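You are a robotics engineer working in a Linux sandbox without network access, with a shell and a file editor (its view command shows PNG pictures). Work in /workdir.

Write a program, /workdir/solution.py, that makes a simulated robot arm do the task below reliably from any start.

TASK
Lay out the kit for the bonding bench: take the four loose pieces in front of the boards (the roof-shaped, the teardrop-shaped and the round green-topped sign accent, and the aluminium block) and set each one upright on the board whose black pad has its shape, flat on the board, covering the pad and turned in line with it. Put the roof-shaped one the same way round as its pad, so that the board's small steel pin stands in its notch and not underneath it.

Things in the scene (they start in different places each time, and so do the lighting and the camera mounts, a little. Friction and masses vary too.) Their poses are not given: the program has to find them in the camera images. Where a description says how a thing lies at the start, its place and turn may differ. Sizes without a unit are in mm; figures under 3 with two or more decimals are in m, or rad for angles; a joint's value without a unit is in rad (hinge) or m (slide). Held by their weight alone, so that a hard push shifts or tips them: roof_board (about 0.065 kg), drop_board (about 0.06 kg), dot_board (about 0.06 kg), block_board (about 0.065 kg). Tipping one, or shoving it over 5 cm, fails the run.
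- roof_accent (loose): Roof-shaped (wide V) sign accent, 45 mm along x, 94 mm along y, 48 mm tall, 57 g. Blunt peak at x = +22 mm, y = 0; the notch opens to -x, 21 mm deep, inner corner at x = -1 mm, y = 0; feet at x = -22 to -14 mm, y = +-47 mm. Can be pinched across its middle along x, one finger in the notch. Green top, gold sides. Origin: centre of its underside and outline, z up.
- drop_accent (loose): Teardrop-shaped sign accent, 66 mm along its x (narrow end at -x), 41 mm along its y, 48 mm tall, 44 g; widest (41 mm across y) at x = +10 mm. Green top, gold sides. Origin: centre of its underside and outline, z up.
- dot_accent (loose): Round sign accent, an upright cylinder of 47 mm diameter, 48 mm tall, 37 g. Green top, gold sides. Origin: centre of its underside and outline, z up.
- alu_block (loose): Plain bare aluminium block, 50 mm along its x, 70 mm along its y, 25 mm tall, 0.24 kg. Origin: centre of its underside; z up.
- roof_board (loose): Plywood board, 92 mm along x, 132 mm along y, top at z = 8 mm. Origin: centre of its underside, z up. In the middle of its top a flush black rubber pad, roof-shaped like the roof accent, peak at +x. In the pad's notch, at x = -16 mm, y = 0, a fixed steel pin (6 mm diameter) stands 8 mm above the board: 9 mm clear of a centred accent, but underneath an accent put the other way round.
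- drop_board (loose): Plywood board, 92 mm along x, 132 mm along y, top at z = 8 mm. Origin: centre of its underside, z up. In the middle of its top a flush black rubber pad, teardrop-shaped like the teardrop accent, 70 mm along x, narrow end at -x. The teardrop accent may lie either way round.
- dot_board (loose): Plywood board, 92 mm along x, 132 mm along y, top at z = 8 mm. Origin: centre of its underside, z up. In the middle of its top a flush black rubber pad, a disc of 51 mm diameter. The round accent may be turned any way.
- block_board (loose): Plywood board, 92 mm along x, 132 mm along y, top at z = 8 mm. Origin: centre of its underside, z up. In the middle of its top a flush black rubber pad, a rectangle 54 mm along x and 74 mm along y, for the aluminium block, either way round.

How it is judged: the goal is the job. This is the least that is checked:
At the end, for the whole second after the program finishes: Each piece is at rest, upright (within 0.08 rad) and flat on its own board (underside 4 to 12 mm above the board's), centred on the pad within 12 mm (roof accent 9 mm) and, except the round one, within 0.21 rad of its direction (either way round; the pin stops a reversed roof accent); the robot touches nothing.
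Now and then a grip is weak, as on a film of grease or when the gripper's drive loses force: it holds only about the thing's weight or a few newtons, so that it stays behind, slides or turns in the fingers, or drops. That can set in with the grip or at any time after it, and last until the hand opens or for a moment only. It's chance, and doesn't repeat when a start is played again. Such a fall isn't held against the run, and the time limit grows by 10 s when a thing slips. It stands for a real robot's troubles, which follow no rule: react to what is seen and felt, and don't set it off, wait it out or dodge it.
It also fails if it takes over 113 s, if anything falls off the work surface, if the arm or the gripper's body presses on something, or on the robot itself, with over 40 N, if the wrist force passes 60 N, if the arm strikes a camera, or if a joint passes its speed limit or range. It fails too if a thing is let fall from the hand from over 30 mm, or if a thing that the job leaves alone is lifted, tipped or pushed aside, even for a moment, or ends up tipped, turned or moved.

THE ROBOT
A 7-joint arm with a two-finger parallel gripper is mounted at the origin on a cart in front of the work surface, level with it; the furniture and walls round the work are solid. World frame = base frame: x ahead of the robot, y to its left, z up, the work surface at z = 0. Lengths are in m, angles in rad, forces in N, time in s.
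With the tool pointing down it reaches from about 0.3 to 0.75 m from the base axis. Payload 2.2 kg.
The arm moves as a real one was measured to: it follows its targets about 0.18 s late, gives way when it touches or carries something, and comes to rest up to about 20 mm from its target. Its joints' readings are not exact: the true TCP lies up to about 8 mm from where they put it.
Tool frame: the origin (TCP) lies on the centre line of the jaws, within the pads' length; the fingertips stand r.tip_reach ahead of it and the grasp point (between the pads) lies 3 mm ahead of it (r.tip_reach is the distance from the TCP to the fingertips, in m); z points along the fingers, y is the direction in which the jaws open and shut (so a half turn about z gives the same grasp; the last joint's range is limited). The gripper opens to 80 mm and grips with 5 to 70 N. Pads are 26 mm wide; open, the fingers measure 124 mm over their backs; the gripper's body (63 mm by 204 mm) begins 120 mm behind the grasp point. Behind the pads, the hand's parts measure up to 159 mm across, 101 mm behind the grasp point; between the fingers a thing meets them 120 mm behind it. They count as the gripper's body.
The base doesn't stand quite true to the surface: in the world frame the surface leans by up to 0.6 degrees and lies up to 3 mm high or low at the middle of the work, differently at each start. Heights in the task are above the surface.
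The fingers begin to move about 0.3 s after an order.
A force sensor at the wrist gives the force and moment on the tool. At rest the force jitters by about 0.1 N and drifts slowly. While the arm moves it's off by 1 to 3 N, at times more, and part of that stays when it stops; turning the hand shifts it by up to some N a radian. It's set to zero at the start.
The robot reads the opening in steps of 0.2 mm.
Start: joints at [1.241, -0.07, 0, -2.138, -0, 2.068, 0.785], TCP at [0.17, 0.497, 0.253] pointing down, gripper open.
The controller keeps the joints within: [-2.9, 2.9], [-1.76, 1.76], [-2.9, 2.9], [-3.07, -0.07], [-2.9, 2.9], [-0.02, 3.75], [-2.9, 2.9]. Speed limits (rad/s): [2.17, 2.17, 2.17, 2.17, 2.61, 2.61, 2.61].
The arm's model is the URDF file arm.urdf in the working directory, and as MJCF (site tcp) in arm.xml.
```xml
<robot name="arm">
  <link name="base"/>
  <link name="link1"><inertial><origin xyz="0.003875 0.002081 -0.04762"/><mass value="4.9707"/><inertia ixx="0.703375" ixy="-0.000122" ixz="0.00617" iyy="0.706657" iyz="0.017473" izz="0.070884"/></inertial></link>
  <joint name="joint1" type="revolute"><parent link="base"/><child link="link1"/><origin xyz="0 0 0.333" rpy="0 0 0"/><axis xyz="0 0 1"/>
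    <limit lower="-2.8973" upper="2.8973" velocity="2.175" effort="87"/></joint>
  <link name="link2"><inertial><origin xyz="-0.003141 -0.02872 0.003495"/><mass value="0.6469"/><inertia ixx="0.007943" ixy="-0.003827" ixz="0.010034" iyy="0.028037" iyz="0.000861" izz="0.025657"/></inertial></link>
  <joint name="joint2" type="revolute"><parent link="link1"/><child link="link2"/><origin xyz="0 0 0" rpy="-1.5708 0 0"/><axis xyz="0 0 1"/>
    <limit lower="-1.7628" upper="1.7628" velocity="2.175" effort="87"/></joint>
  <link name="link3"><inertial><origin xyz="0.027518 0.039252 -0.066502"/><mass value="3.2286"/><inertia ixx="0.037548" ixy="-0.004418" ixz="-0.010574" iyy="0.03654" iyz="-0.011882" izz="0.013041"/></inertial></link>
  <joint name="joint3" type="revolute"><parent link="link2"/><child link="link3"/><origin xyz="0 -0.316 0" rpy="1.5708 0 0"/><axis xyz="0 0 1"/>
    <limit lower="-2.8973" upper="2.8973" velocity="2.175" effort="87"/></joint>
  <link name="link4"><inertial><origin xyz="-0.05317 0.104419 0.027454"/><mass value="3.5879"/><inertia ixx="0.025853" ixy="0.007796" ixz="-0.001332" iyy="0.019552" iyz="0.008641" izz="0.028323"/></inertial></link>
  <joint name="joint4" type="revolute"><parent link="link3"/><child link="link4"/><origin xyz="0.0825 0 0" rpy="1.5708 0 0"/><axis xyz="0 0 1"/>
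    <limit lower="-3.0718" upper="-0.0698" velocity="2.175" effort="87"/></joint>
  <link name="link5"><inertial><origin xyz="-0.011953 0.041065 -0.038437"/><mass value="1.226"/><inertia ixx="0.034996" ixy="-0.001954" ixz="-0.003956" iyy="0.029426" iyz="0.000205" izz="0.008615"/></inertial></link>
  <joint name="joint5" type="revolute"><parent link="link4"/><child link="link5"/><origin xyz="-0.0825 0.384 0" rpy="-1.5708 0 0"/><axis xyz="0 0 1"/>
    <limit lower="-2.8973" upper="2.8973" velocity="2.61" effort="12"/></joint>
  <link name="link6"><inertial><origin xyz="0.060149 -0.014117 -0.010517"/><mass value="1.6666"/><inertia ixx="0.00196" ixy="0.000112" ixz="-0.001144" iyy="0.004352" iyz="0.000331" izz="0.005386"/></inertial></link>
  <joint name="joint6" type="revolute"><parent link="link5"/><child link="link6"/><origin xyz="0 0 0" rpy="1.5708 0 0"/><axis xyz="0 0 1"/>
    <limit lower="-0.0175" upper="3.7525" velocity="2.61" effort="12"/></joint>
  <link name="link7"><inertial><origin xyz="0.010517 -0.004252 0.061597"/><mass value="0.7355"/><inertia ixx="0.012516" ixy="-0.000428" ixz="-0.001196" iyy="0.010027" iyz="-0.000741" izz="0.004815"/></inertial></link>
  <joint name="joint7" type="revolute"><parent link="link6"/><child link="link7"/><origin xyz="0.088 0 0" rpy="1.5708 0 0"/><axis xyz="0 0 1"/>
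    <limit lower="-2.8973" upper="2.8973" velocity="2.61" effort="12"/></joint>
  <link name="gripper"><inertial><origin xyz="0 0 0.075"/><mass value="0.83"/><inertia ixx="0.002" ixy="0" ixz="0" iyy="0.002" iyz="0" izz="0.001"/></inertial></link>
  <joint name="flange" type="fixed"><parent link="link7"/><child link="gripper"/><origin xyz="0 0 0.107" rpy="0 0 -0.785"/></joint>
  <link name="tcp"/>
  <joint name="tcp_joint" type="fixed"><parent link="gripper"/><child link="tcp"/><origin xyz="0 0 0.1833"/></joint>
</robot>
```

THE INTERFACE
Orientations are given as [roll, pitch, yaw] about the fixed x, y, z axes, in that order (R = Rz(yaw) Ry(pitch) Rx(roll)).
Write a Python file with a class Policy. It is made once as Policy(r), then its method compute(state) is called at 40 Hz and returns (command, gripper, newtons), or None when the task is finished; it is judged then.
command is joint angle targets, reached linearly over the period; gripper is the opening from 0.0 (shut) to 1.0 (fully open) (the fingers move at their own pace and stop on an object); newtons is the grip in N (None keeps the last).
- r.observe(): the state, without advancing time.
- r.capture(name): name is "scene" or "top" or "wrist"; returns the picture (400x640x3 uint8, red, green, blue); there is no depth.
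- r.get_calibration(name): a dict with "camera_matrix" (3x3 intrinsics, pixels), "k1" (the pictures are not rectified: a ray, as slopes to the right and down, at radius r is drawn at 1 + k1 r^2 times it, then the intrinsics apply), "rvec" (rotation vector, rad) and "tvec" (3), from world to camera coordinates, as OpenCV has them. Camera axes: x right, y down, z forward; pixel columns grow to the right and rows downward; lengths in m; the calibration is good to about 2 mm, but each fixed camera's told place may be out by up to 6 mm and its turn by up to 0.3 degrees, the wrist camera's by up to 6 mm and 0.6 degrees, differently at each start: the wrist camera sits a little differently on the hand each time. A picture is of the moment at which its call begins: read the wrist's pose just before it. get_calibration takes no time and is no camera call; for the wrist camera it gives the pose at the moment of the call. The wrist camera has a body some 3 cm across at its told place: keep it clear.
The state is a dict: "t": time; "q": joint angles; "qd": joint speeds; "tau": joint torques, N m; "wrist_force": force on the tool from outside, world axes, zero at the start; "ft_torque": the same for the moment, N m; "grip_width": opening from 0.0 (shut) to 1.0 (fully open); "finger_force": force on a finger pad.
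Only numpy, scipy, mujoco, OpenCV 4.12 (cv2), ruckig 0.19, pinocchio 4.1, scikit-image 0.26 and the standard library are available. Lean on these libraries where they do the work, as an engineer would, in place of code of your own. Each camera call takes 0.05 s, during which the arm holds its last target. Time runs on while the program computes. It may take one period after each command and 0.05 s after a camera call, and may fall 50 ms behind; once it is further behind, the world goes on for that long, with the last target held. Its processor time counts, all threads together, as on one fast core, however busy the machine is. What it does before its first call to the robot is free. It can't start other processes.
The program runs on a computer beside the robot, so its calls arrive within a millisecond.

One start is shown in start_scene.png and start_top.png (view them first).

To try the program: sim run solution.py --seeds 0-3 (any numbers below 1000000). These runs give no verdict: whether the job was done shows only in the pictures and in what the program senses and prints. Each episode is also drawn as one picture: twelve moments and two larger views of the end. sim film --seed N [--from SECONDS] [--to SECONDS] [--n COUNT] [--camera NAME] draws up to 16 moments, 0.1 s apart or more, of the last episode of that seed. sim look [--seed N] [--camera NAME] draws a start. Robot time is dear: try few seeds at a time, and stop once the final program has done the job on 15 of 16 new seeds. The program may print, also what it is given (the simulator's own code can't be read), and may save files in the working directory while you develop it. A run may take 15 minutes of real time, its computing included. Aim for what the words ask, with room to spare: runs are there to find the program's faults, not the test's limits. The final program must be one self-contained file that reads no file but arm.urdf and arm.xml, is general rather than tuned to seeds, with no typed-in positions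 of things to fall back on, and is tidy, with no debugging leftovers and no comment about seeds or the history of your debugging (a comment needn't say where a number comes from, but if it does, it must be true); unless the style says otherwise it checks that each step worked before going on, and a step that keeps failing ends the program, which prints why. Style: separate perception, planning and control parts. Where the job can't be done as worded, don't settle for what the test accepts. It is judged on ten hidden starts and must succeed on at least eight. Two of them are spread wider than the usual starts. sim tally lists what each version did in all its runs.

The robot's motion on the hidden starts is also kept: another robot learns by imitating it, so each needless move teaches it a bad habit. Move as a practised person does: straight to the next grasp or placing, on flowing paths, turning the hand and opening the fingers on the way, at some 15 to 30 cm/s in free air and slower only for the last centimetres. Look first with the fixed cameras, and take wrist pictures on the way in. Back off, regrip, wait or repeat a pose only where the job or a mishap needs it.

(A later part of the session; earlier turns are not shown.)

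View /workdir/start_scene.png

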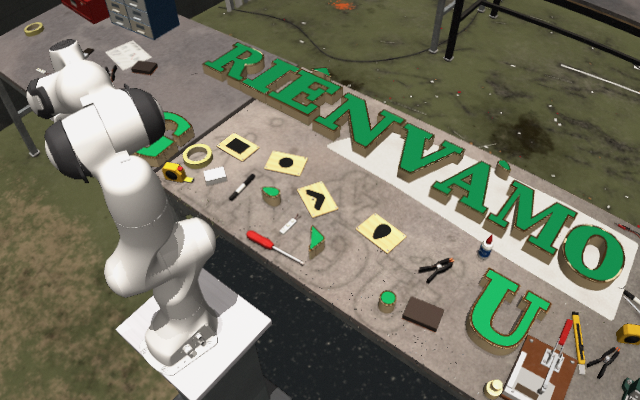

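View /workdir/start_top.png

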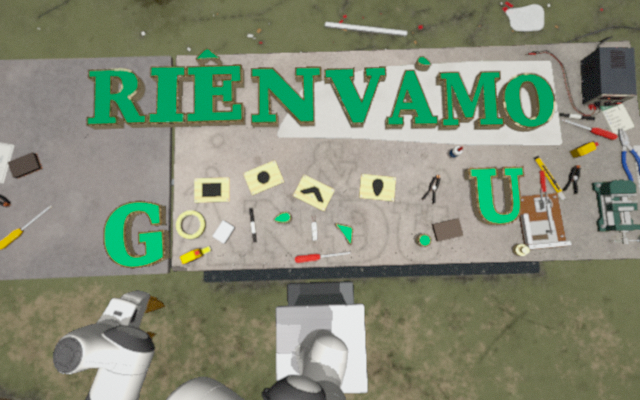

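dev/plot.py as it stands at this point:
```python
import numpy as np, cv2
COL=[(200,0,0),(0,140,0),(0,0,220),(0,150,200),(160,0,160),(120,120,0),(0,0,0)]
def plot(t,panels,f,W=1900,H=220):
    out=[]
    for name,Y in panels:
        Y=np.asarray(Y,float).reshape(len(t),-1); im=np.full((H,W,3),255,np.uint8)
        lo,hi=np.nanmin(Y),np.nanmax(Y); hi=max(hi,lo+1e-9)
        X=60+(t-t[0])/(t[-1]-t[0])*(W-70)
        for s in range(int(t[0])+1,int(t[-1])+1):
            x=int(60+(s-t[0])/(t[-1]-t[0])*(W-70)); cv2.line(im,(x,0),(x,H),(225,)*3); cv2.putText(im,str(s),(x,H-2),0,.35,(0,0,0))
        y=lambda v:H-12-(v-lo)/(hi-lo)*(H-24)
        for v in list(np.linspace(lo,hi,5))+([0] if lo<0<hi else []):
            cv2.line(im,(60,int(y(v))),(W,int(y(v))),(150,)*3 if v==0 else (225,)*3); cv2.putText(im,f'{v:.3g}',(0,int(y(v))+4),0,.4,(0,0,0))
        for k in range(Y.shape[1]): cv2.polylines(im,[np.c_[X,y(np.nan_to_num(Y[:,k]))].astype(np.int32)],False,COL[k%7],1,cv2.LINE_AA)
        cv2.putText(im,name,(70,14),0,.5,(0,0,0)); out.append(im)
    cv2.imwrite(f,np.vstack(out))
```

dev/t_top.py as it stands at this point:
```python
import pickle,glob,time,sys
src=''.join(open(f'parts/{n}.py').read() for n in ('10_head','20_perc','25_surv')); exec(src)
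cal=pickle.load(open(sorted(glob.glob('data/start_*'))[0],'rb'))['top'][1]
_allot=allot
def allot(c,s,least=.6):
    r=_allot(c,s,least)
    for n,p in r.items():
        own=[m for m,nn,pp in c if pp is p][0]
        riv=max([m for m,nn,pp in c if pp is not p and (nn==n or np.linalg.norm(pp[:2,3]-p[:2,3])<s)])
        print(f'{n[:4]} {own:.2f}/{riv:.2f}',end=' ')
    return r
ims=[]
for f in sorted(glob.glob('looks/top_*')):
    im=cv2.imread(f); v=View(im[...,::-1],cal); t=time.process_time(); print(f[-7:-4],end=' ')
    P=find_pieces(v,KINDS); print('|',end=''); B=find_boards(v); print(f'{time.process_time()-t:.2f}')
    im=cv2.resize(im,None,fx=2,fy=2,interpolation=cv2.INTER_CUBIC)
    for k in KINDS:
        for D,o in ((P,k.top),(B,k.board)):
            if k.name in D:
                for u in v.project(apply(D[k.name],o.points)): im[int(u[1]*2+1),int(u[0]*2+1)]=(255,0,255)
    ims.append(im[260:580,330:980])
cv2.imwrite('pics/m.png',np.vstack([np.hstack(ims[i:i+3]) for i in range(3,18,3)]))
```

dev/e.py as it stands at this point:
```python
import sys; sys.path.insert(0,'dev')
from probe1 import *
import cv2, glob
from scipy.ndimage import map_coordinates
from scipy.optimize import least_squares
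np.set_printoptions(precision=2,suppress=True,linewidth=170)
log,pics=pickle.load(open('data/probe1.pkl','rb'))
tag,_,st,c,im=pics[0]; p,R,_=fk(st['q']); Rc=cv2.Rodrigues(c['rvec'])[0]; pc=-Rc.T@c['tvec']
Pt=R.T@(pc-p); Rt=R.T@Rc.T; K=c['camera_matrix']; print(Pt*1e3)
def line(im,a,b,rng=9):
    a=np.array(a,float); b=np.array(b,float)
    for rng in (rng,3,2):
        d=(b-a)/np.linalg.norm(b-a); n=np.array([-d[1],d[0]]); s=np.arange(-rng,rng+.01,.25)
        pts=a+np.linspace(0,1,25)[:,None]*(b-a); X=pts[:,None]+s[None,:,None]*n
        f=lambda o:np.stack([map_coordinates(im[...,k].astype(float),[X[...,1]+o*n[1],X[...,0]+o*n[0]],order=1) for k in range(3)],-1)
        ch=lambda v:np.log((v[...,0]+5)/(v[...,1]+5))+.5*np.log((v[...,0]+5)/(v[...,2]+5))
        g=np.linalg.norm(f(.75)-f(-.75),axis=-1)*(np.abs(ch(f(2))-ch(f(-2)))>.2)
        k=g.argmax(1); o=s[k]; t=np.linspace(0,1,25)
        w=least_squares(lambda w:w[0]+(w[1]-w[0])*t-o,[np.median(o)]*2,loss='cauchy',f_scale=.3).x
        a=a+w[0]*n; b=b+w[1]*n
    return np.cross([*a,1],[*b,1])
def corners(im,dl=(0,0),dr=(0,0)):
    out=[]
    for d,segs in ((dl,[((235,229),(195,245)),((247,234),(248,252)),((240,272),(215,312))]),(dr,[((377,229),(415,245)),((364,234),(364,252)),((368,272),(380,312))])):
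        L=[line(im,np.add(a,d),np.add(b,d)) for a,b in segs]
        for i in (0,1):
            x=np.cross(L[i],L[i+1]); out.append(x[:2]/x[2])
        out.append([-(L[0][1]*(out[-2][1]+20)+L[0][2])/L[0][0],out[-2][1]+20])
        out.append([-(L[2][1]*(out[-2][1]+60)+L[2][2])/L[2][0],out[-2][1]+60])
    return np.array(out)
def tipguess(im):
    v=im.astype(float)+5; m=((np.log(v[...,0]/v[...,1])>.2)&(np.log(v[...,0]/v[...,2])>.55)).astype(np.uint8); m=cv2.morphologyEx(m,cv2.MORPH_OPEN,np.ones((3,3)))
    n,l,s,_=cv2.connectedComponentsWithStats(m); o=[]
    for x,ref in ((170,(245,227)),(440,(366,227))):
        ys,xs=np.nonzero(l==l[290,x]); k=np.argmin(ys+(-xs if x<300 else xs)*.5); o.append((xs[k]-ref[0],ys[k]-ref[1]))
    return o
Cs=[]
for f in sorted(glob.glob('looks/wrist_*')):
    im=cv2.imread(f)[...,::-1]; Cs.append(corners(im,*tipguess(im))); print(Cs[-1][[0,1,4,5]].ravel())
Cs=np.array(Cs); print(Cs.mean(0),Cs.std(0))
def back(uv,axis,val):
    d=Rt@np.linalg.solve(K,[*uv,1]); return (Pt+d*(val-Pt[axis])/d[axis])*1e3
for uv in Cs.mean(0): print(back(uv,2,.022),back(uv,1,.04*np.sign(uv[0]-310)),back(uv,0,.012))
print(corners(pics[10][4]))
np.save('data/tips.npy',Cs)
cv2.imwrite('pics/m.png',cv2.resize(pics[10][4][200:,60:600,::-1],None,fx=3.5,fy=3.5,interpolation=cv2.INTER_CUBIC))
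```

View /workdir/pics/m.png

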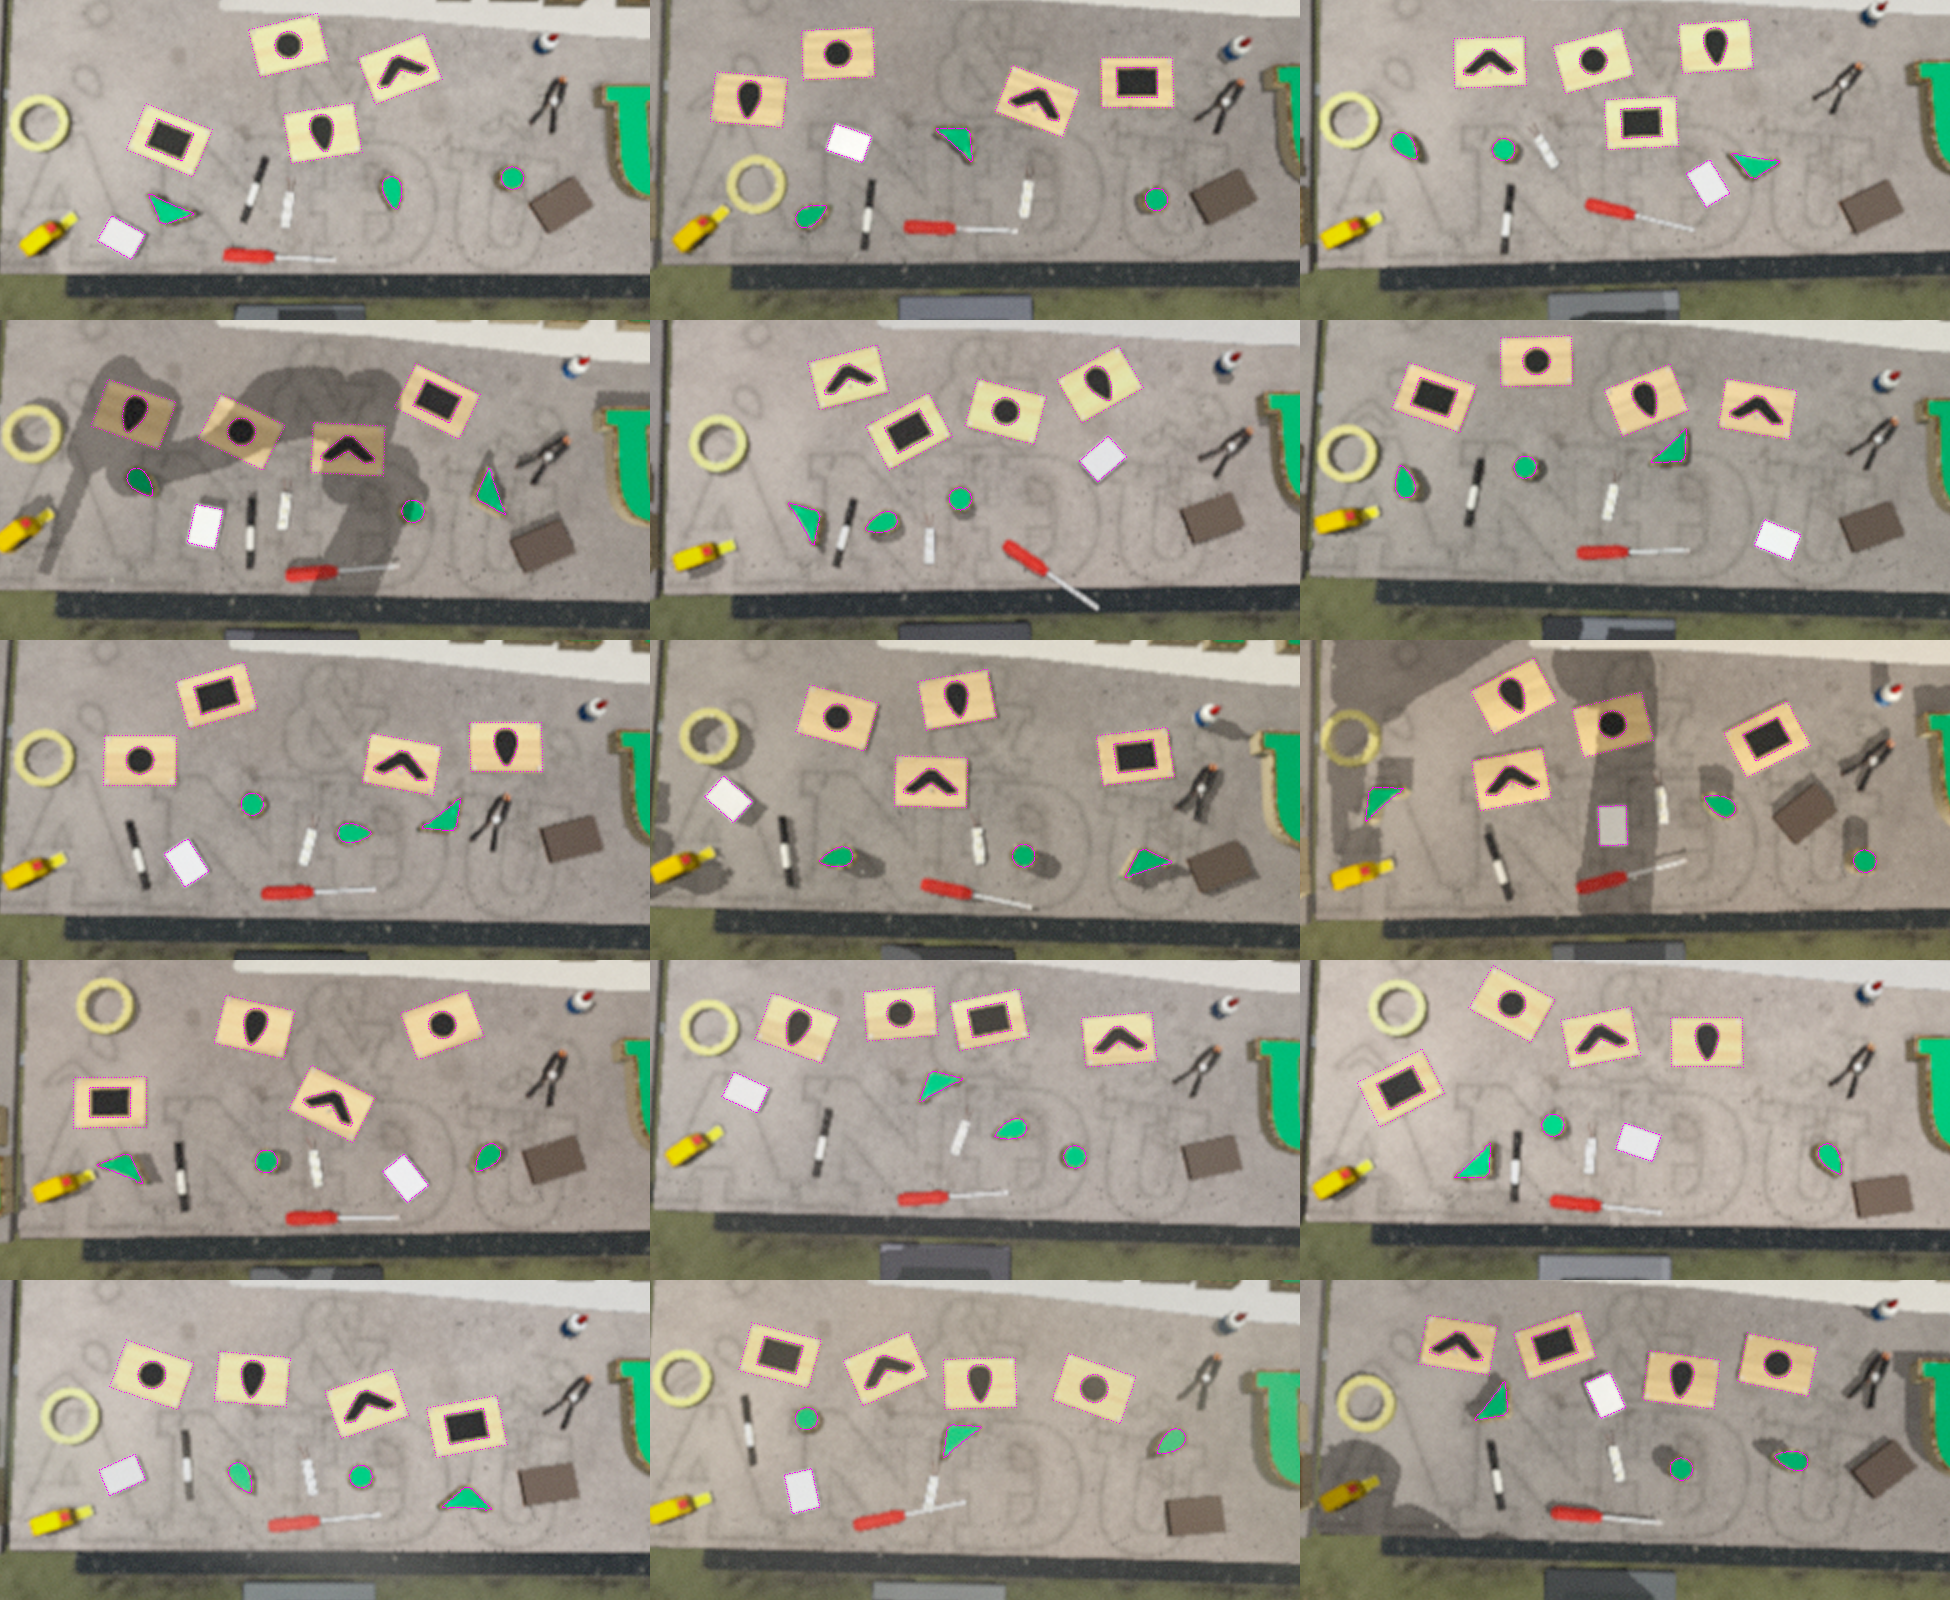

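```bash
cd /workdir; cat > parts/40_ctrl.py <<'E'

# ------------------------------------------------------------------- control

class Kinematics:
    def __init__(self):
        self.model = mujoco.MjModel.from_xml_path("arm.xml")
        self.data = mujoco.MjData(self.model)

    def forward(self, q):
        self.data.qpos[:] = q
        mujoco.mj_kinematics(self.model, self.data)
        mujoco.mj_comPos(self.model, self.data)
        return rigid(self.data.site_xpos[0], self.data.site_xmat[0].reshape(3, 3))

    def jacobian(self, behind=0.0):
        """Of a point `behind` the TCP, at the joints last given to forward()."""
        point = self.data.site_xpos[0] - behind * self.data.site_xmat[0][2::3]
        jacobian = np.zeros((6, 7))
        mujoco.mj_jac(self.model, self.data, jacobian[:3], jacobian[3:], point, self.model.site_bodyid[0])
        return jacobian

    def inertia_times(self, acceleration):
        """At the joints last given to forward()."""
        mujoco.mj_makeM(self.model, self.data)
        torque = np.zeros(7)
        mujoco.mj_mulM(self.model, self.data, torque, acceleration)
        return torque

    def inverse(self, hand, q, steps=3):
        """Joints for a hand pose, near `q` and with the upper arm untwisted."""
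        goal = hand_frame(hand)
        for _ in range(steps):
            tcp = self.forward(q)
            twist = Rotation.from_matrix(goal[:3, :3] @ tcp[:3, :3].T).as_rotvec()
            error = np.r_[goal[:3, 3] - tcp[:3, 3], twist, -q[2]]
            rows = np.vstack([self.jacobian(), np.eye(7)[2]])
            q = q + np.clip(np.linalg.solve(rows.T @ rows + 1e-5 * np.eye(7), rows.T @ error), -0.4, 0.4)
        return q


class Glide:
    """Jerk-limited motion of some coordinates towards a goal that may change on the way."""

    def __init__(self, start):
        self.goal = np.array(start, float)
        self.path, self.began, self.ends = None, 0.0, 0.0

    def at(self, time):
        if time >= self.ends:
            return self.goal, 0 * self.goal, 0 * self.goal
        return tuple(map(np.array, self.path.at_time(max(time - self.began, 0.0))))

    def head_for(self, goal, time, speed, acceleration, jerk):
        size = len(self.goal)
        request = ruckig.InputParameter(size)
        request.current_position, request.current_velocity, request.current_acceleration = self.at(time)
        request.target_position = goal
        request.max_velocity, request.max_acceleration, request.max_jerk = speed, acceleration, jerk
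        request.synchronization = ruckig.Synchronization.Phase
        self.path = ruckig.Trajectory(size)
        ruckig.Ruckig(size).calculate(request, self.path)
        self.goal, self.began, self.ends = np.array(goal, float), time, time + self.path.duration


class Arm:
    """Makes the compliant arm follow a level glide (x, y, yaw, pitch) and a vertical one.

    The arm acts as springs and dampers, at the joints and at the flange, driven by late
    targets and held back by friction.  Each target is shifted by the stretch that the
    motion needs, and feedback on the joint readings takes out the rest.
    """
    JOINT_SPRING = np.diag([40., 30, 50, 25, 35, 25, 10])
    JOINT_DAMPER = np.diag([4., 6, 5, 5, 3, 2, 1])
    FLANGE_SPRING = np.diag([400., 400, 400, 15, 15, 15])
    FLANGE_DAMPER = np.diag([37., 37, 37, 2, 2, 2])
    FRICTION = np.array([0.7, 1.1, 0.7, 0.9, 0.3, 0.5, 0.45])
    FLANGE = 0.1833  # behind the TCP
    LEAD = 0.06 + PERIOD  # from an order to its full effect on the springs
    GAIN, INTEGRAL_GAIN = 0.8, 5.0
    SPEED, TURN_SPEED = 0.28, 1.4

    def __init__(self, state):
        self.kinematics = Kinematics()
        self.q = np.array(state["q"])
        self.sense(state)
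        yaw = self.q[0] + wrap(yaw_of(self.tcp) - self.q[0])
        self.level = Glide([*self.tcp[:2, 3], yaw, 0.0])
        self.vertical = Glide(self.tcp[2:3, 3])
        self.history = deque([(self.time, self.q)], 12)
        self.bias = np.zeros(7)  # learnt torque: payload, model error, friction
        self.yielding = False  # in contact, where feedback would only build up force
        self.opening, self.grip = MAX_OPENING, 25.0

    def sense(self, state):
        self.state, self.time = state, state["t"]
        self.tcp = self.kinematics.forward(state["q"])
        self.width = state["grip_width"] * MAX_OPENING

    def reference(self, time):
        x, y, yaw, pitch = self.level.at(time)[0]
        return np.array([x, y, self.vertical.at(time)[0][0], yaw, pitch])

    @property
    def horizon(self):
        """The earliest time at which the motion can still be changed."""
        return self.time + self.LEAD - PERIOD

    @property
    def goal(self):
        return np.insert(self.level.goal, 2, self.vertical.goal)

    @property
    def distance_left(self):
        return np.linalg.norm(self.level.goal[:2] - self.tcp[:2, 3])

    def time_left(self, glide=None):
        return (glide.ends if glide else max(self.level.ends, self.vertical.ends)) - self.time

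    def travel(self, hand, speed=SPEED):
        """Head for the level part of a hand pose."""
        goal = np.delete(hand, 2)
        here, velocity, _ = self.level.at(self.horizon)
        way = np.abs(goal - here)[:2]
        share = np.maximum(way / max(np.linalg.norm(way), 1e-9), 0.2)
        limit = np.r_[np.maximum(speed * share, np.abs(velocity[:2])), self.TURN_SPEED, 0.8]
        self.level.head_for(goal, self.horizon, limit, [0.8, 0.8, 4, 2.5], [4, 4, 20, 12])

    def rise_to(self, z, speed=0.22, acceleration=0.8):
        self.vertical.head_for([z], self.horizon, [speed], [acceleration], [6 * acceleration])

    def halt(self):
        """Brake smoothly."""
        here, velocity, _ = self.level.at(self.horizon)
        self.level.head_for(here + 0.14 * velocity, self.horizon,
                            [0.4, 0.4, 2, 1], [1.6, 1.6, 8, 5], [16, 16, 80, 50])
        z, climb, _ = self.vertical.at(self.horizon)
        self.rise_to(z[0] + 0.12 * climb[0], acceleration=2.0)

    def command(self, pause=0.0):
        """The next order; `pause` is how long it is going to be held for a picture."""
        when = self.time + self.LEAD + pause / 2
        before, q, after = (self.kinematics.inverse(self.reference(when + step), self.q, 2)
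                            for step in (-PERIOD, 0, PERIOD))
        velocity, acceleration = (after - before) / (2 * PERIOD), (after - 2 * q + before) / PERIOD ** 2
        self.q = q
        self.history.append((when, q))
        times, joints = zip(*self.history)
        error = np.array([np.interp(self.time, times, j) for j in np.transpose(joints)]) - self.state["q"]

        self.kinematics.forward(q)
        jacobian = self.kinematics.jacobian(self.FLANGE)
        spring = self.JOINT_SPRING + jacobian.T @ self.FLANGE_SPRING @ jacobian
        damper = self.JOINT_DAMPER + jacobian.T @ self.FLANGE_DAMPER @ jacobian
        if not self.yielding:
            self.bias = np.clip(self.bias + self.INTEGRAL_GAIN * PERIOD * spring @ error, -6, 6)
        torque = (damper @ velocity + self.kinematics.inertia_times(acceleration)
                  + self.FRICTION * np.tanh(velocity / 0.015) + self.bias)
        target = q + np.linalg.solve(spring, torque) + self.GAIN * np.clip(error, -0.05, 0.05)
        low, high = self.kinematics.model.jnt_range.T
        return np.clip(target, low + 0.03, high - 0.03), self.opening / MAX_OPENING, self.grip

E
cat > dev/fake.py <<'E'
import numpy as np, mujoco
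class Fake:
    def __init__(s,q0,fr=(.77,1.3,.8,1.03,.35,.56,.51),delay=.06,extra=.25):
        s.m=mujoco.MjModel.from_xml_path('arm.xml'); s.m.opt.timestep=.0025; s.m.dof_frictionloss[:]=fr
        s.m.dof_solimp[:,:2]=.999; s.m.opt.noslip_iterations=3
        s.d=mujoco.MjData(s.m); s.d.qpos[:]=q0; s.T=[-1,0]; s.C=[np.array(q0)]*2; s.delay=delay; s.extra=extra
    def state(s): return dict(t=s.d.time,q=s.d.qpos.copy(),qd=s.d.qvel.copy(),grip_width=1.)
    def step(s,cmd,dt=.025):
        if cmd is None: cmd=s.C[-1]
        s.T.append(s.d.time+dt); s.C.append(np.array(cmd)); T=s.T[-12:]; C=np.array(s.C[-12:]); m,d=s.m,s.d
        for _ in range(round(dt/.0025)):
            mujoco.mj_step1(m,d); c=np.array([np.interp(d.time-s.delay,T,C[:,j]) for j in range(7)])
            J=np.zeros((6,7)); mujoco.mj_jacBody(m,d,J[:3],J[3:],8)
            K=np.diag([40,30,50,25,35,25,10])+J.T@np.diag([400]*3+[15]*3)@J; D=np.diag([4,6,5,5,3,2,1])+J.T@np.diag([37]*3+[2]*3)@J
            d.qfrc_applied[:]=K@(c-d.qpos)-D@d.qvel+d.qfrc_bias-J[2]*9.81*s.extra
            mujoco.mj_step2(m,d)
E
cat > dev/t_ctl.py <<'E'
import sys,pickle,time; sys.path.insert(0,'dev')
from fake import Fake; from plot import plot
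exec(''.join(open(f'parts/{n}.py').read() for n in ('10_head','40_ctrl')))
np.set_printoptions(precision=3,suppress=True,linewidth=170)
log,_=pickle.load(open('data/probe1.pkl','rb')); k=Kinematics()
f=Fake(log[0]['q']); E=[]
for l in log[:620]:
    E.append(k.forward(f.d.qpos)[:3,3]-k.forward(l['q'])[:3,3])
    if l['t2']-f.d.time>.01: f.step(None,l['t2']-f.d.time)
    f.step(l['cmd'])
print('model vs probe, mm rms',np.sqrt(np.mean(np.square(E),0))*1e3)
def script(a):
    for g in ([.5,.36,.04,.6,0],[.65,.05,.05,-1.,0],[.36,-.24,.04,-1.5,0],[.55,-.32,.05,1.,0]):
        g=np.array(g); a.rise_to(.12)
        while a.tcp[2,3]<.08: yield
        a.travel(g)
        while a.distance_left>.12: yield
        yield 'cap'
        g[:2]+=(.008,-.006); a.travel(g)
        while a.time_left(a.level)>.3: yield
        a.rise_to(g[2],.18,.5)
        yield
        yield 'cap'
        g[:2]+=(-.002,.002); a.travel(g)
        while a.time_left()>-.7: yield
def run(show=False,**kw):
    f=Fake(log[0]['q'],**kw); a=Arm(f.state()); L=[]; cap=False; tt=0; late=[]
    for y in script(a):
        if cap: f.step(None,.05); a.sense(f.state())
        cap=y=='cap'; t=time.process_time(); c=a.command(.05*cap)[0]; tt+=time.process_time()-t; f.step(c); a.sense(f.state())
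        ref=a.reference(a.time); k.forward(f.d.qpos)
        L.append((a.time,*(a.tcp[:3,3]-ref[:3])*1e3,wrap(yaw_of(a.tcp)-ref[3]),np.arccos(-a.tcp[2,2]),*(k.jacobian()[:3]@f.d.qvel),*f.d.qvel))
        if a.time_left()<.2: late.append(L[-1][1:6])
    L=np.array(L); print(kw,'max',np.abs(L[:,1:6]).max(0),'arrival',np.abs(late).max(0),np.sqrt(np.mean(np.square(late),0)),tt/len(L))
    if show: plot(L[:,0],[('err',L[:,1:4]),('ang',L[:,4:6]),('v',L[:,6:9]),('qd',L[:,9:])],'pics/m.png')
run(True)
for G,I in ((.8,5),(.8,2.5),(1.3,4),(1.8,4),(1.3,7)):
    Arm.GAIN,Arm.INTEGRAL_GAIN=G,I; print(G,I); run(); run(fr=np.array((.77,1.3,.8,1.03,.35,.56,.51))*1.5,delay=.08); run(fr=np.array((.77,1.3,.8,1.03,.35,.56,.51))*.5,delay=.045)
E
python3 dev/t_ctl.py
```

View /workdir/pics/m.png

```text
model vs probe, mm rms [1.95  1.863 1.345]
{} max [2.543 2.535 3.533 0.012 0.006] arrival [0.677 0.755 1.167 0.005 0.002] [0.365 0.308 0.523 0.002 0.001] 0.0006798770352941118
0.8 5
{} max [2.543 2.535 3.533 0.012 0.006] arrival [0.677 0.755 1.167 0.005 0.002] [0.365 0.308 0.523 0.002 0.001] 0.000699660709243703
{'fr': array([1.155, 1.95 , 1.2  , 1.545, 0.525, 0.84 , 0.765]), 'delay': 0.08} max [5.774 5.061 9.978 0.038 0.02 ] arrival [5.033 1.671 9.978 0.013 0.015] [1.781 0.649 3.459 0.004 0.005] 0.0007371393102866728
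{'fr': array([0.385, 0.65 , 0.4  , 0.515, 0.175, 0.28 , 0.255]), 'delay': 0.045} max [3.377 2.871 6.842 0.016 0.007] arrival [1.038 0.519 2.59  0.004 0.002] [0.264 0.159 0.658 0.002 0.001] 0.0006977898733108152
0.8 2.5
{} max [2.293 2.678 3.337 0.011 0.006] arrival [0.9   0.875 0.416 0.003 0.001] [0.527 0.5   0.33  0.002 0.   ] 0.0006881983159663878
{'fr': array([1.155, 1.95 , 1.2  , 1.545, 0.525, 0.84 , 0.765]), 'delay': 0.08} max [7.881 6.967 6.825 0.037 0.013] arrival [2.991 1.856 3.913 0.014 0.006] [1.668 0.682 1.919 0.009 0.003] 0.000654726491610732
{'fr': array([0.385, 0.65 , 0.4  , 0.515, 0.175, 0.28 , 0.255]), 'delay': 0.045} max [3.108 3.588 7.143 0.017 0.007] arrival [2.228 1.028 1.265 0.01  0.002] [0.835 0.327 0.327 0.004 0.001] 0.000694965052631576
1.3 4
{} max [2.059 2.73  3.158 0.011 0.006] arrival [0.832 0.819 1.684 0.003 0.001] [0.361 0.425 0.641 0.002 0.001] 0.0007064002209106193
{'fr': array([1.155, 1.95 , 1.2  , 1.545, 0.525, 0.84 , 0.765]), 'delay': 0.08} max [10.245  8.836  9.104  0.035  0.02 ] arrival [3.903 6.518 7.189 0.011 0.009] [1.563 1.884 2.45  0.005 0.003] 0.0006932880939597244
{'fr': array([0.385, 0.65 , 0.4  , 0.515, 0.175, 0.28 , 0.255]), 'delay': 0.045} max [2.871 4.594 6.256 0.013 0.007] arrival [1.211 1.256 1.203 0.006 0.002] [0.397 0.397 0.451 0.002 0.001] 0.0006940482128378086
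1.8 4
{} max [54.817 96.444 20.34   0.091  0.022] arrival [44.99  78.188 20.34   0.061  0.022] [18.774 42.319  7.982  0.033  0.009] 0.000714688756260477
{'fr': array([1.155, 1.95 , 1.2  , 1.545, 0.525, 0.84 , 0.765]), 'delay': 0.08} max [ 77.258 116.334  55.286   0.114   0.069] arrival [69.198 88.246 45.176  0.08   0.055] [30.71  50.739 23.135  0.04   0.028] 0.0006863082093425611
{'fr': array([0.385, 0.65 , 0.4  , 0.515, 0.175, 0.28 , 0.255]), 'delay': 0.045} max [45.547 75.389 16.424  0.08   0.016] arrival [36.168 61.21  16.424  0.051  0.01 ] [16.205 32.866  5.487  0.026  0.005] 0.0006921482508361018
1.3 7
{} max [3.428 3.584 7.538 0.013 0.012] arrival [3.428 2.491 7.538 0.004 0.012] [1.04  0.977 2.164 0.002 0.004] 0.0006932055354729813
{'fr': array([1.155, 1.95 , 1.2  , 1.545, 0.525, 0.84 , 0.765]), 'delay': 0.08} max [51.401 88.383 36.605  0.093  0.061] arrival [48.974 70.57  36.605  0.079  0.061] [24.161 41.785 13.788  0.043  0.026] 0.0006755916117647079
{'fr': array([0.385, 0.65 , 0.4  , 0.515, 0.175, 0.28 , 0.255]), 'delay': 0.045} max [31.558 57.481  6.035  0.042  0.011] arrival [31.558 49.074  3.334  0.038  0.011] [11.033 18.753  1.505  0.015  0.004] 0.0006701746300675261
```

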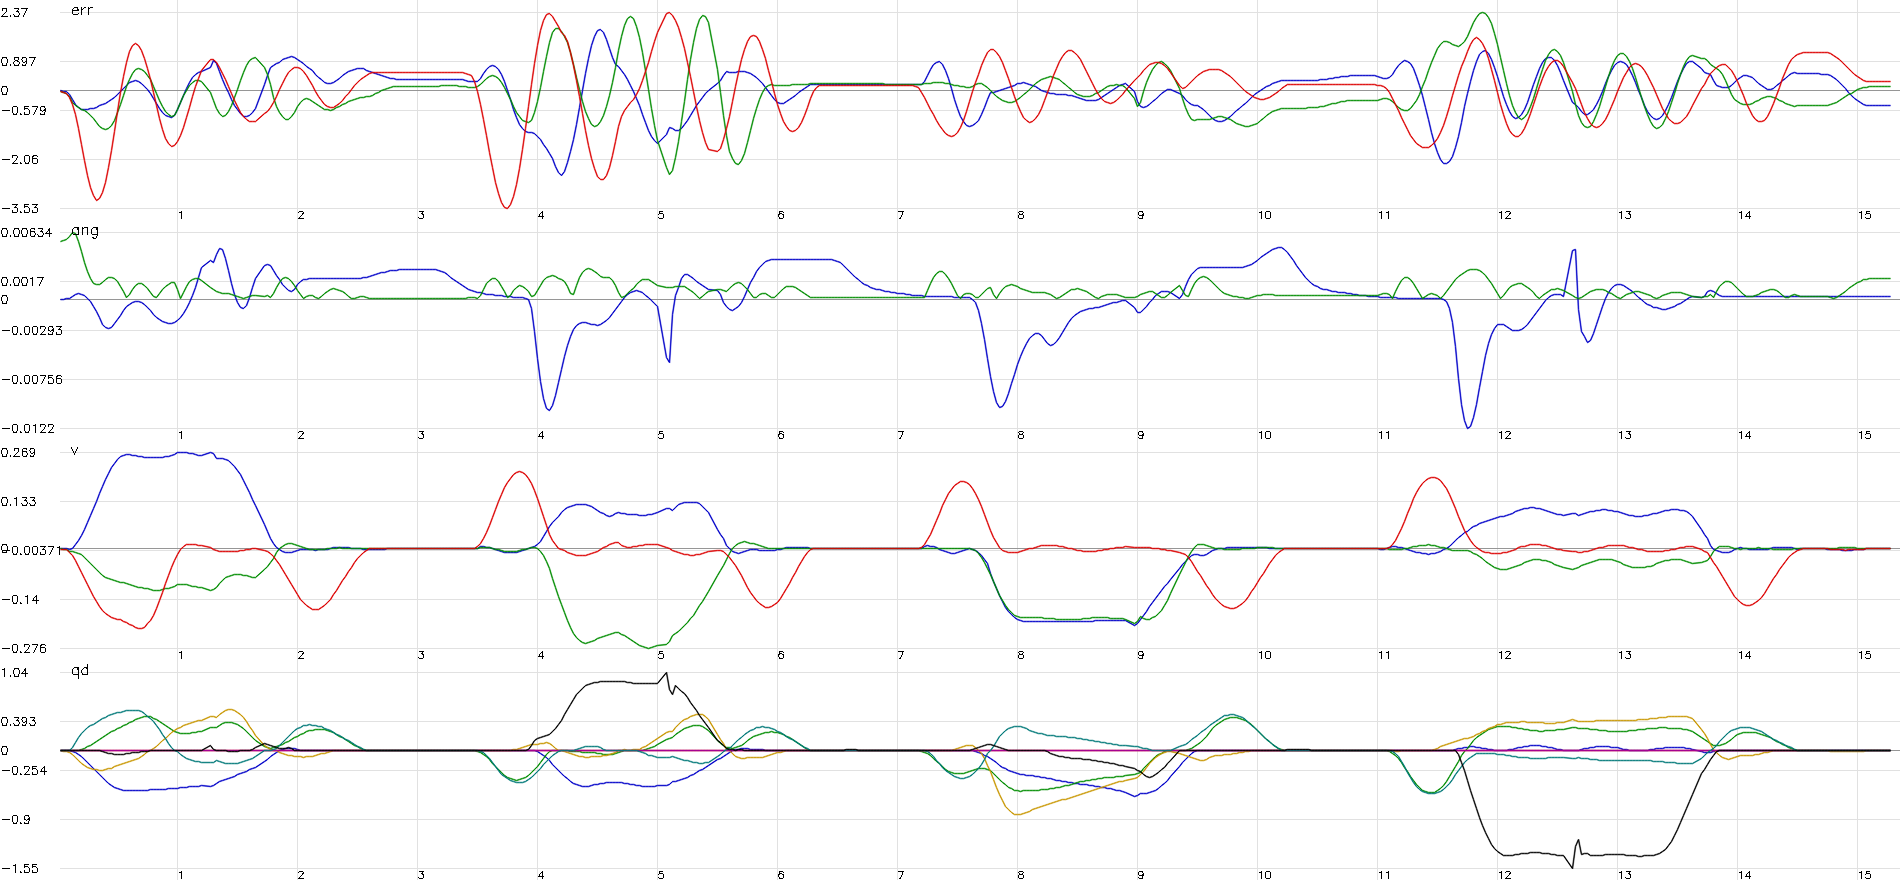

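```bash
cd /workdir; python3 - <<'E'
s=open('parts/40_ctrl.py').read()
s=s.replace("GAIN, INTEGRAL_GAIN = 0.8, 5.0","GAIN, INTEGRAL_GAIN, RATE_GAIN = 0.6, 3.5, 0.05")
s=s.replace("deque([(self.time, self.q)], 12)","deque([(self.time, np.r_[self.q, np.zeros(7)])], 12)")
s=s.replace('''        self.history.append((when, q))
        times, joints = zip(*self.history)
        error = np.array([np.interp(self.time, times, j) for j in np.transpose(joints)]) - self.state["q"]
''','''        self.history.append((when, np.r_[q, velocity]))
        times, planned = zip(*self.history)
        due = np.array([np.interp(self.time, times, column) for column in np.transpose(planned)])
        error, rate_error = due[:7] - self.state["q"], due[7:] - self.state["qd"]
''')
s=s.replace('''        target = q + np.linalg.solve(spring, torque) + self.GAIN * np.clip(error, -0.05, 0.05)
''','''        feedback = np.clip(self.GAIN * error + self.RATE_GAIN * rate_error, -0.04, 0.04)
        target = q + np.linalg.solve(spring, torque) + feedback
''')
open('parts/40_ctrl.py','w').write(s)
s=open('dev/t_ctl.py').read()
s=s.replace("for G,I in ((.8,5),(.8,2.5),(1.3,4),(1.8,4),(1.3,7)):","for G,I,D in ((.3,3,0),(.6,3.5,.05),(.6,3.5,.08),(.9,4,.08),(.3,3,.04)):").replace("Arm.GAIN,Arm.INTEGRAL_GAIN=G,I; print(G,I)","Arm.GAIN,Arm.INTEGRAL_GAIN,Arm.RATE_GAIN=G,I,D; print(G,I,D)")
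open('dev/t_ctl.py','w').write(s)
E
python3 dev/t_ctl.py | cut -c1-230 | sed 's/{.*}//'
```

```text
model vs probe, mm rms [1.95  1.863 1.345]
 max [2.794 2.434 3.004 0.01  0.006] arrival [0.938 0.764 0.291 0.004 0.001] [0.581 0.479 0.223 0.002 0.   ] 0.0006986392504201675
0.3 3 0
 max [3.548 3.078 3.643 0.013 0.006] arrival [1.155 0.927 0.266 0.004 0.   ] [0.641 0.547 0.191 0.002 0.   ] 0.0007285664436974815
 max [10.365  7.126  7.422  0.045  0.016] arrival [3.215 1.285 4.28  0.02  0.006] [1.856 0.737 2.821 0.009 0.002] 0.0007496887546218593
 max [3.596 3.863 8.223 0.021 0.008] arrival [2.306 0.656 2.55  0.009 0.004] [0.891 0.288 1.579 0.003 0.002] 0.0007140719442567441
0.6 3.5 0.05
 max [2.794 2.434 3.004 0.01  0.006] arrival [0.938 0.764 0.291 0.004 0.001] [0.581 0.479 0.223 0.002 0.   ] 0.0006990152806722711
 max [8.263 6.139 6.05  0.034 0.014] arrival [2.504 1.075 2.062 0.015 0.004] [1.559 0.432 1.384 0.007 0.002] 0.0006949741697478875
 max [2.809 2.839 6.371 0.017 0.007] arrival [1.88  0.5   1.27  0.008 0.003] [0.72  0.162 0.892 0.003 0.001] 0.0006832322364864676
0.6 3.5 0.08
 max [2.709 1.975 2.794 0.01  0.006] arrival [0.991 0.688 0.33  0.004 0.001] [0.607 0.422 0.22  0.002 0.   ] 0.0007042012117646858
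 max [7.465 5.548 5.917 0.032 0.014] arrival [2.747 1.863 2.018 0.015 0.004] [1.56  0.508 1.203 0.008 0.003] 0.0007016347445378267
 max [2.676 2.591 5.841 0.017 0.007] arrival [1.884 0.601 1.105 0.008 0.003] [0.75  0.184 0.914 0.003 0.001] 0.000696322734797304
0.9 4 0.08
 max [2.25  2.019 2.727 0.01  0.006] arrival [0.857 0.595 0.313 0.003 0.001] [0.509 0.395 0.195 0.002 0.   ] 0.0007122197239057647
 max [7.326 5.429 6.6   0.03  0.014] arrival [2.49  1.221 1.249 0.013 0.004] [1.132 0.366 0.672 0.006 0.002] 0.0007173446705881884
 max [2.438 2.461 5.439 0.015 0.007] arrival [1.496 0.467 0.796 0.007 0.002] [0.602 0.143 0.624 0.003 0.001] 0.0007141607702702332
0.3 3 0.04
 max [3.423 2.677 3.245 0.011 0.006] arrival [1.145 0.841 0.309 0.004 0.001] [0.742 0.51  0.242 0.003 0.   ] 0.0007039311277310927
 max [9.189 6.345 6.868 0.04  0.017] arrival [3.322 1.767 2.927 0.019 0.005] [2.068 0.675 2.057 0.009 0.003] 0.0007215433462184985
 max [3.357 3.205 7.261 0.021 0.007] arrival [2.362 0.623 1.661 0.01  0.004] [0.912 0.249 1.361 0.003 0.001] 0.0007061034628378671
```

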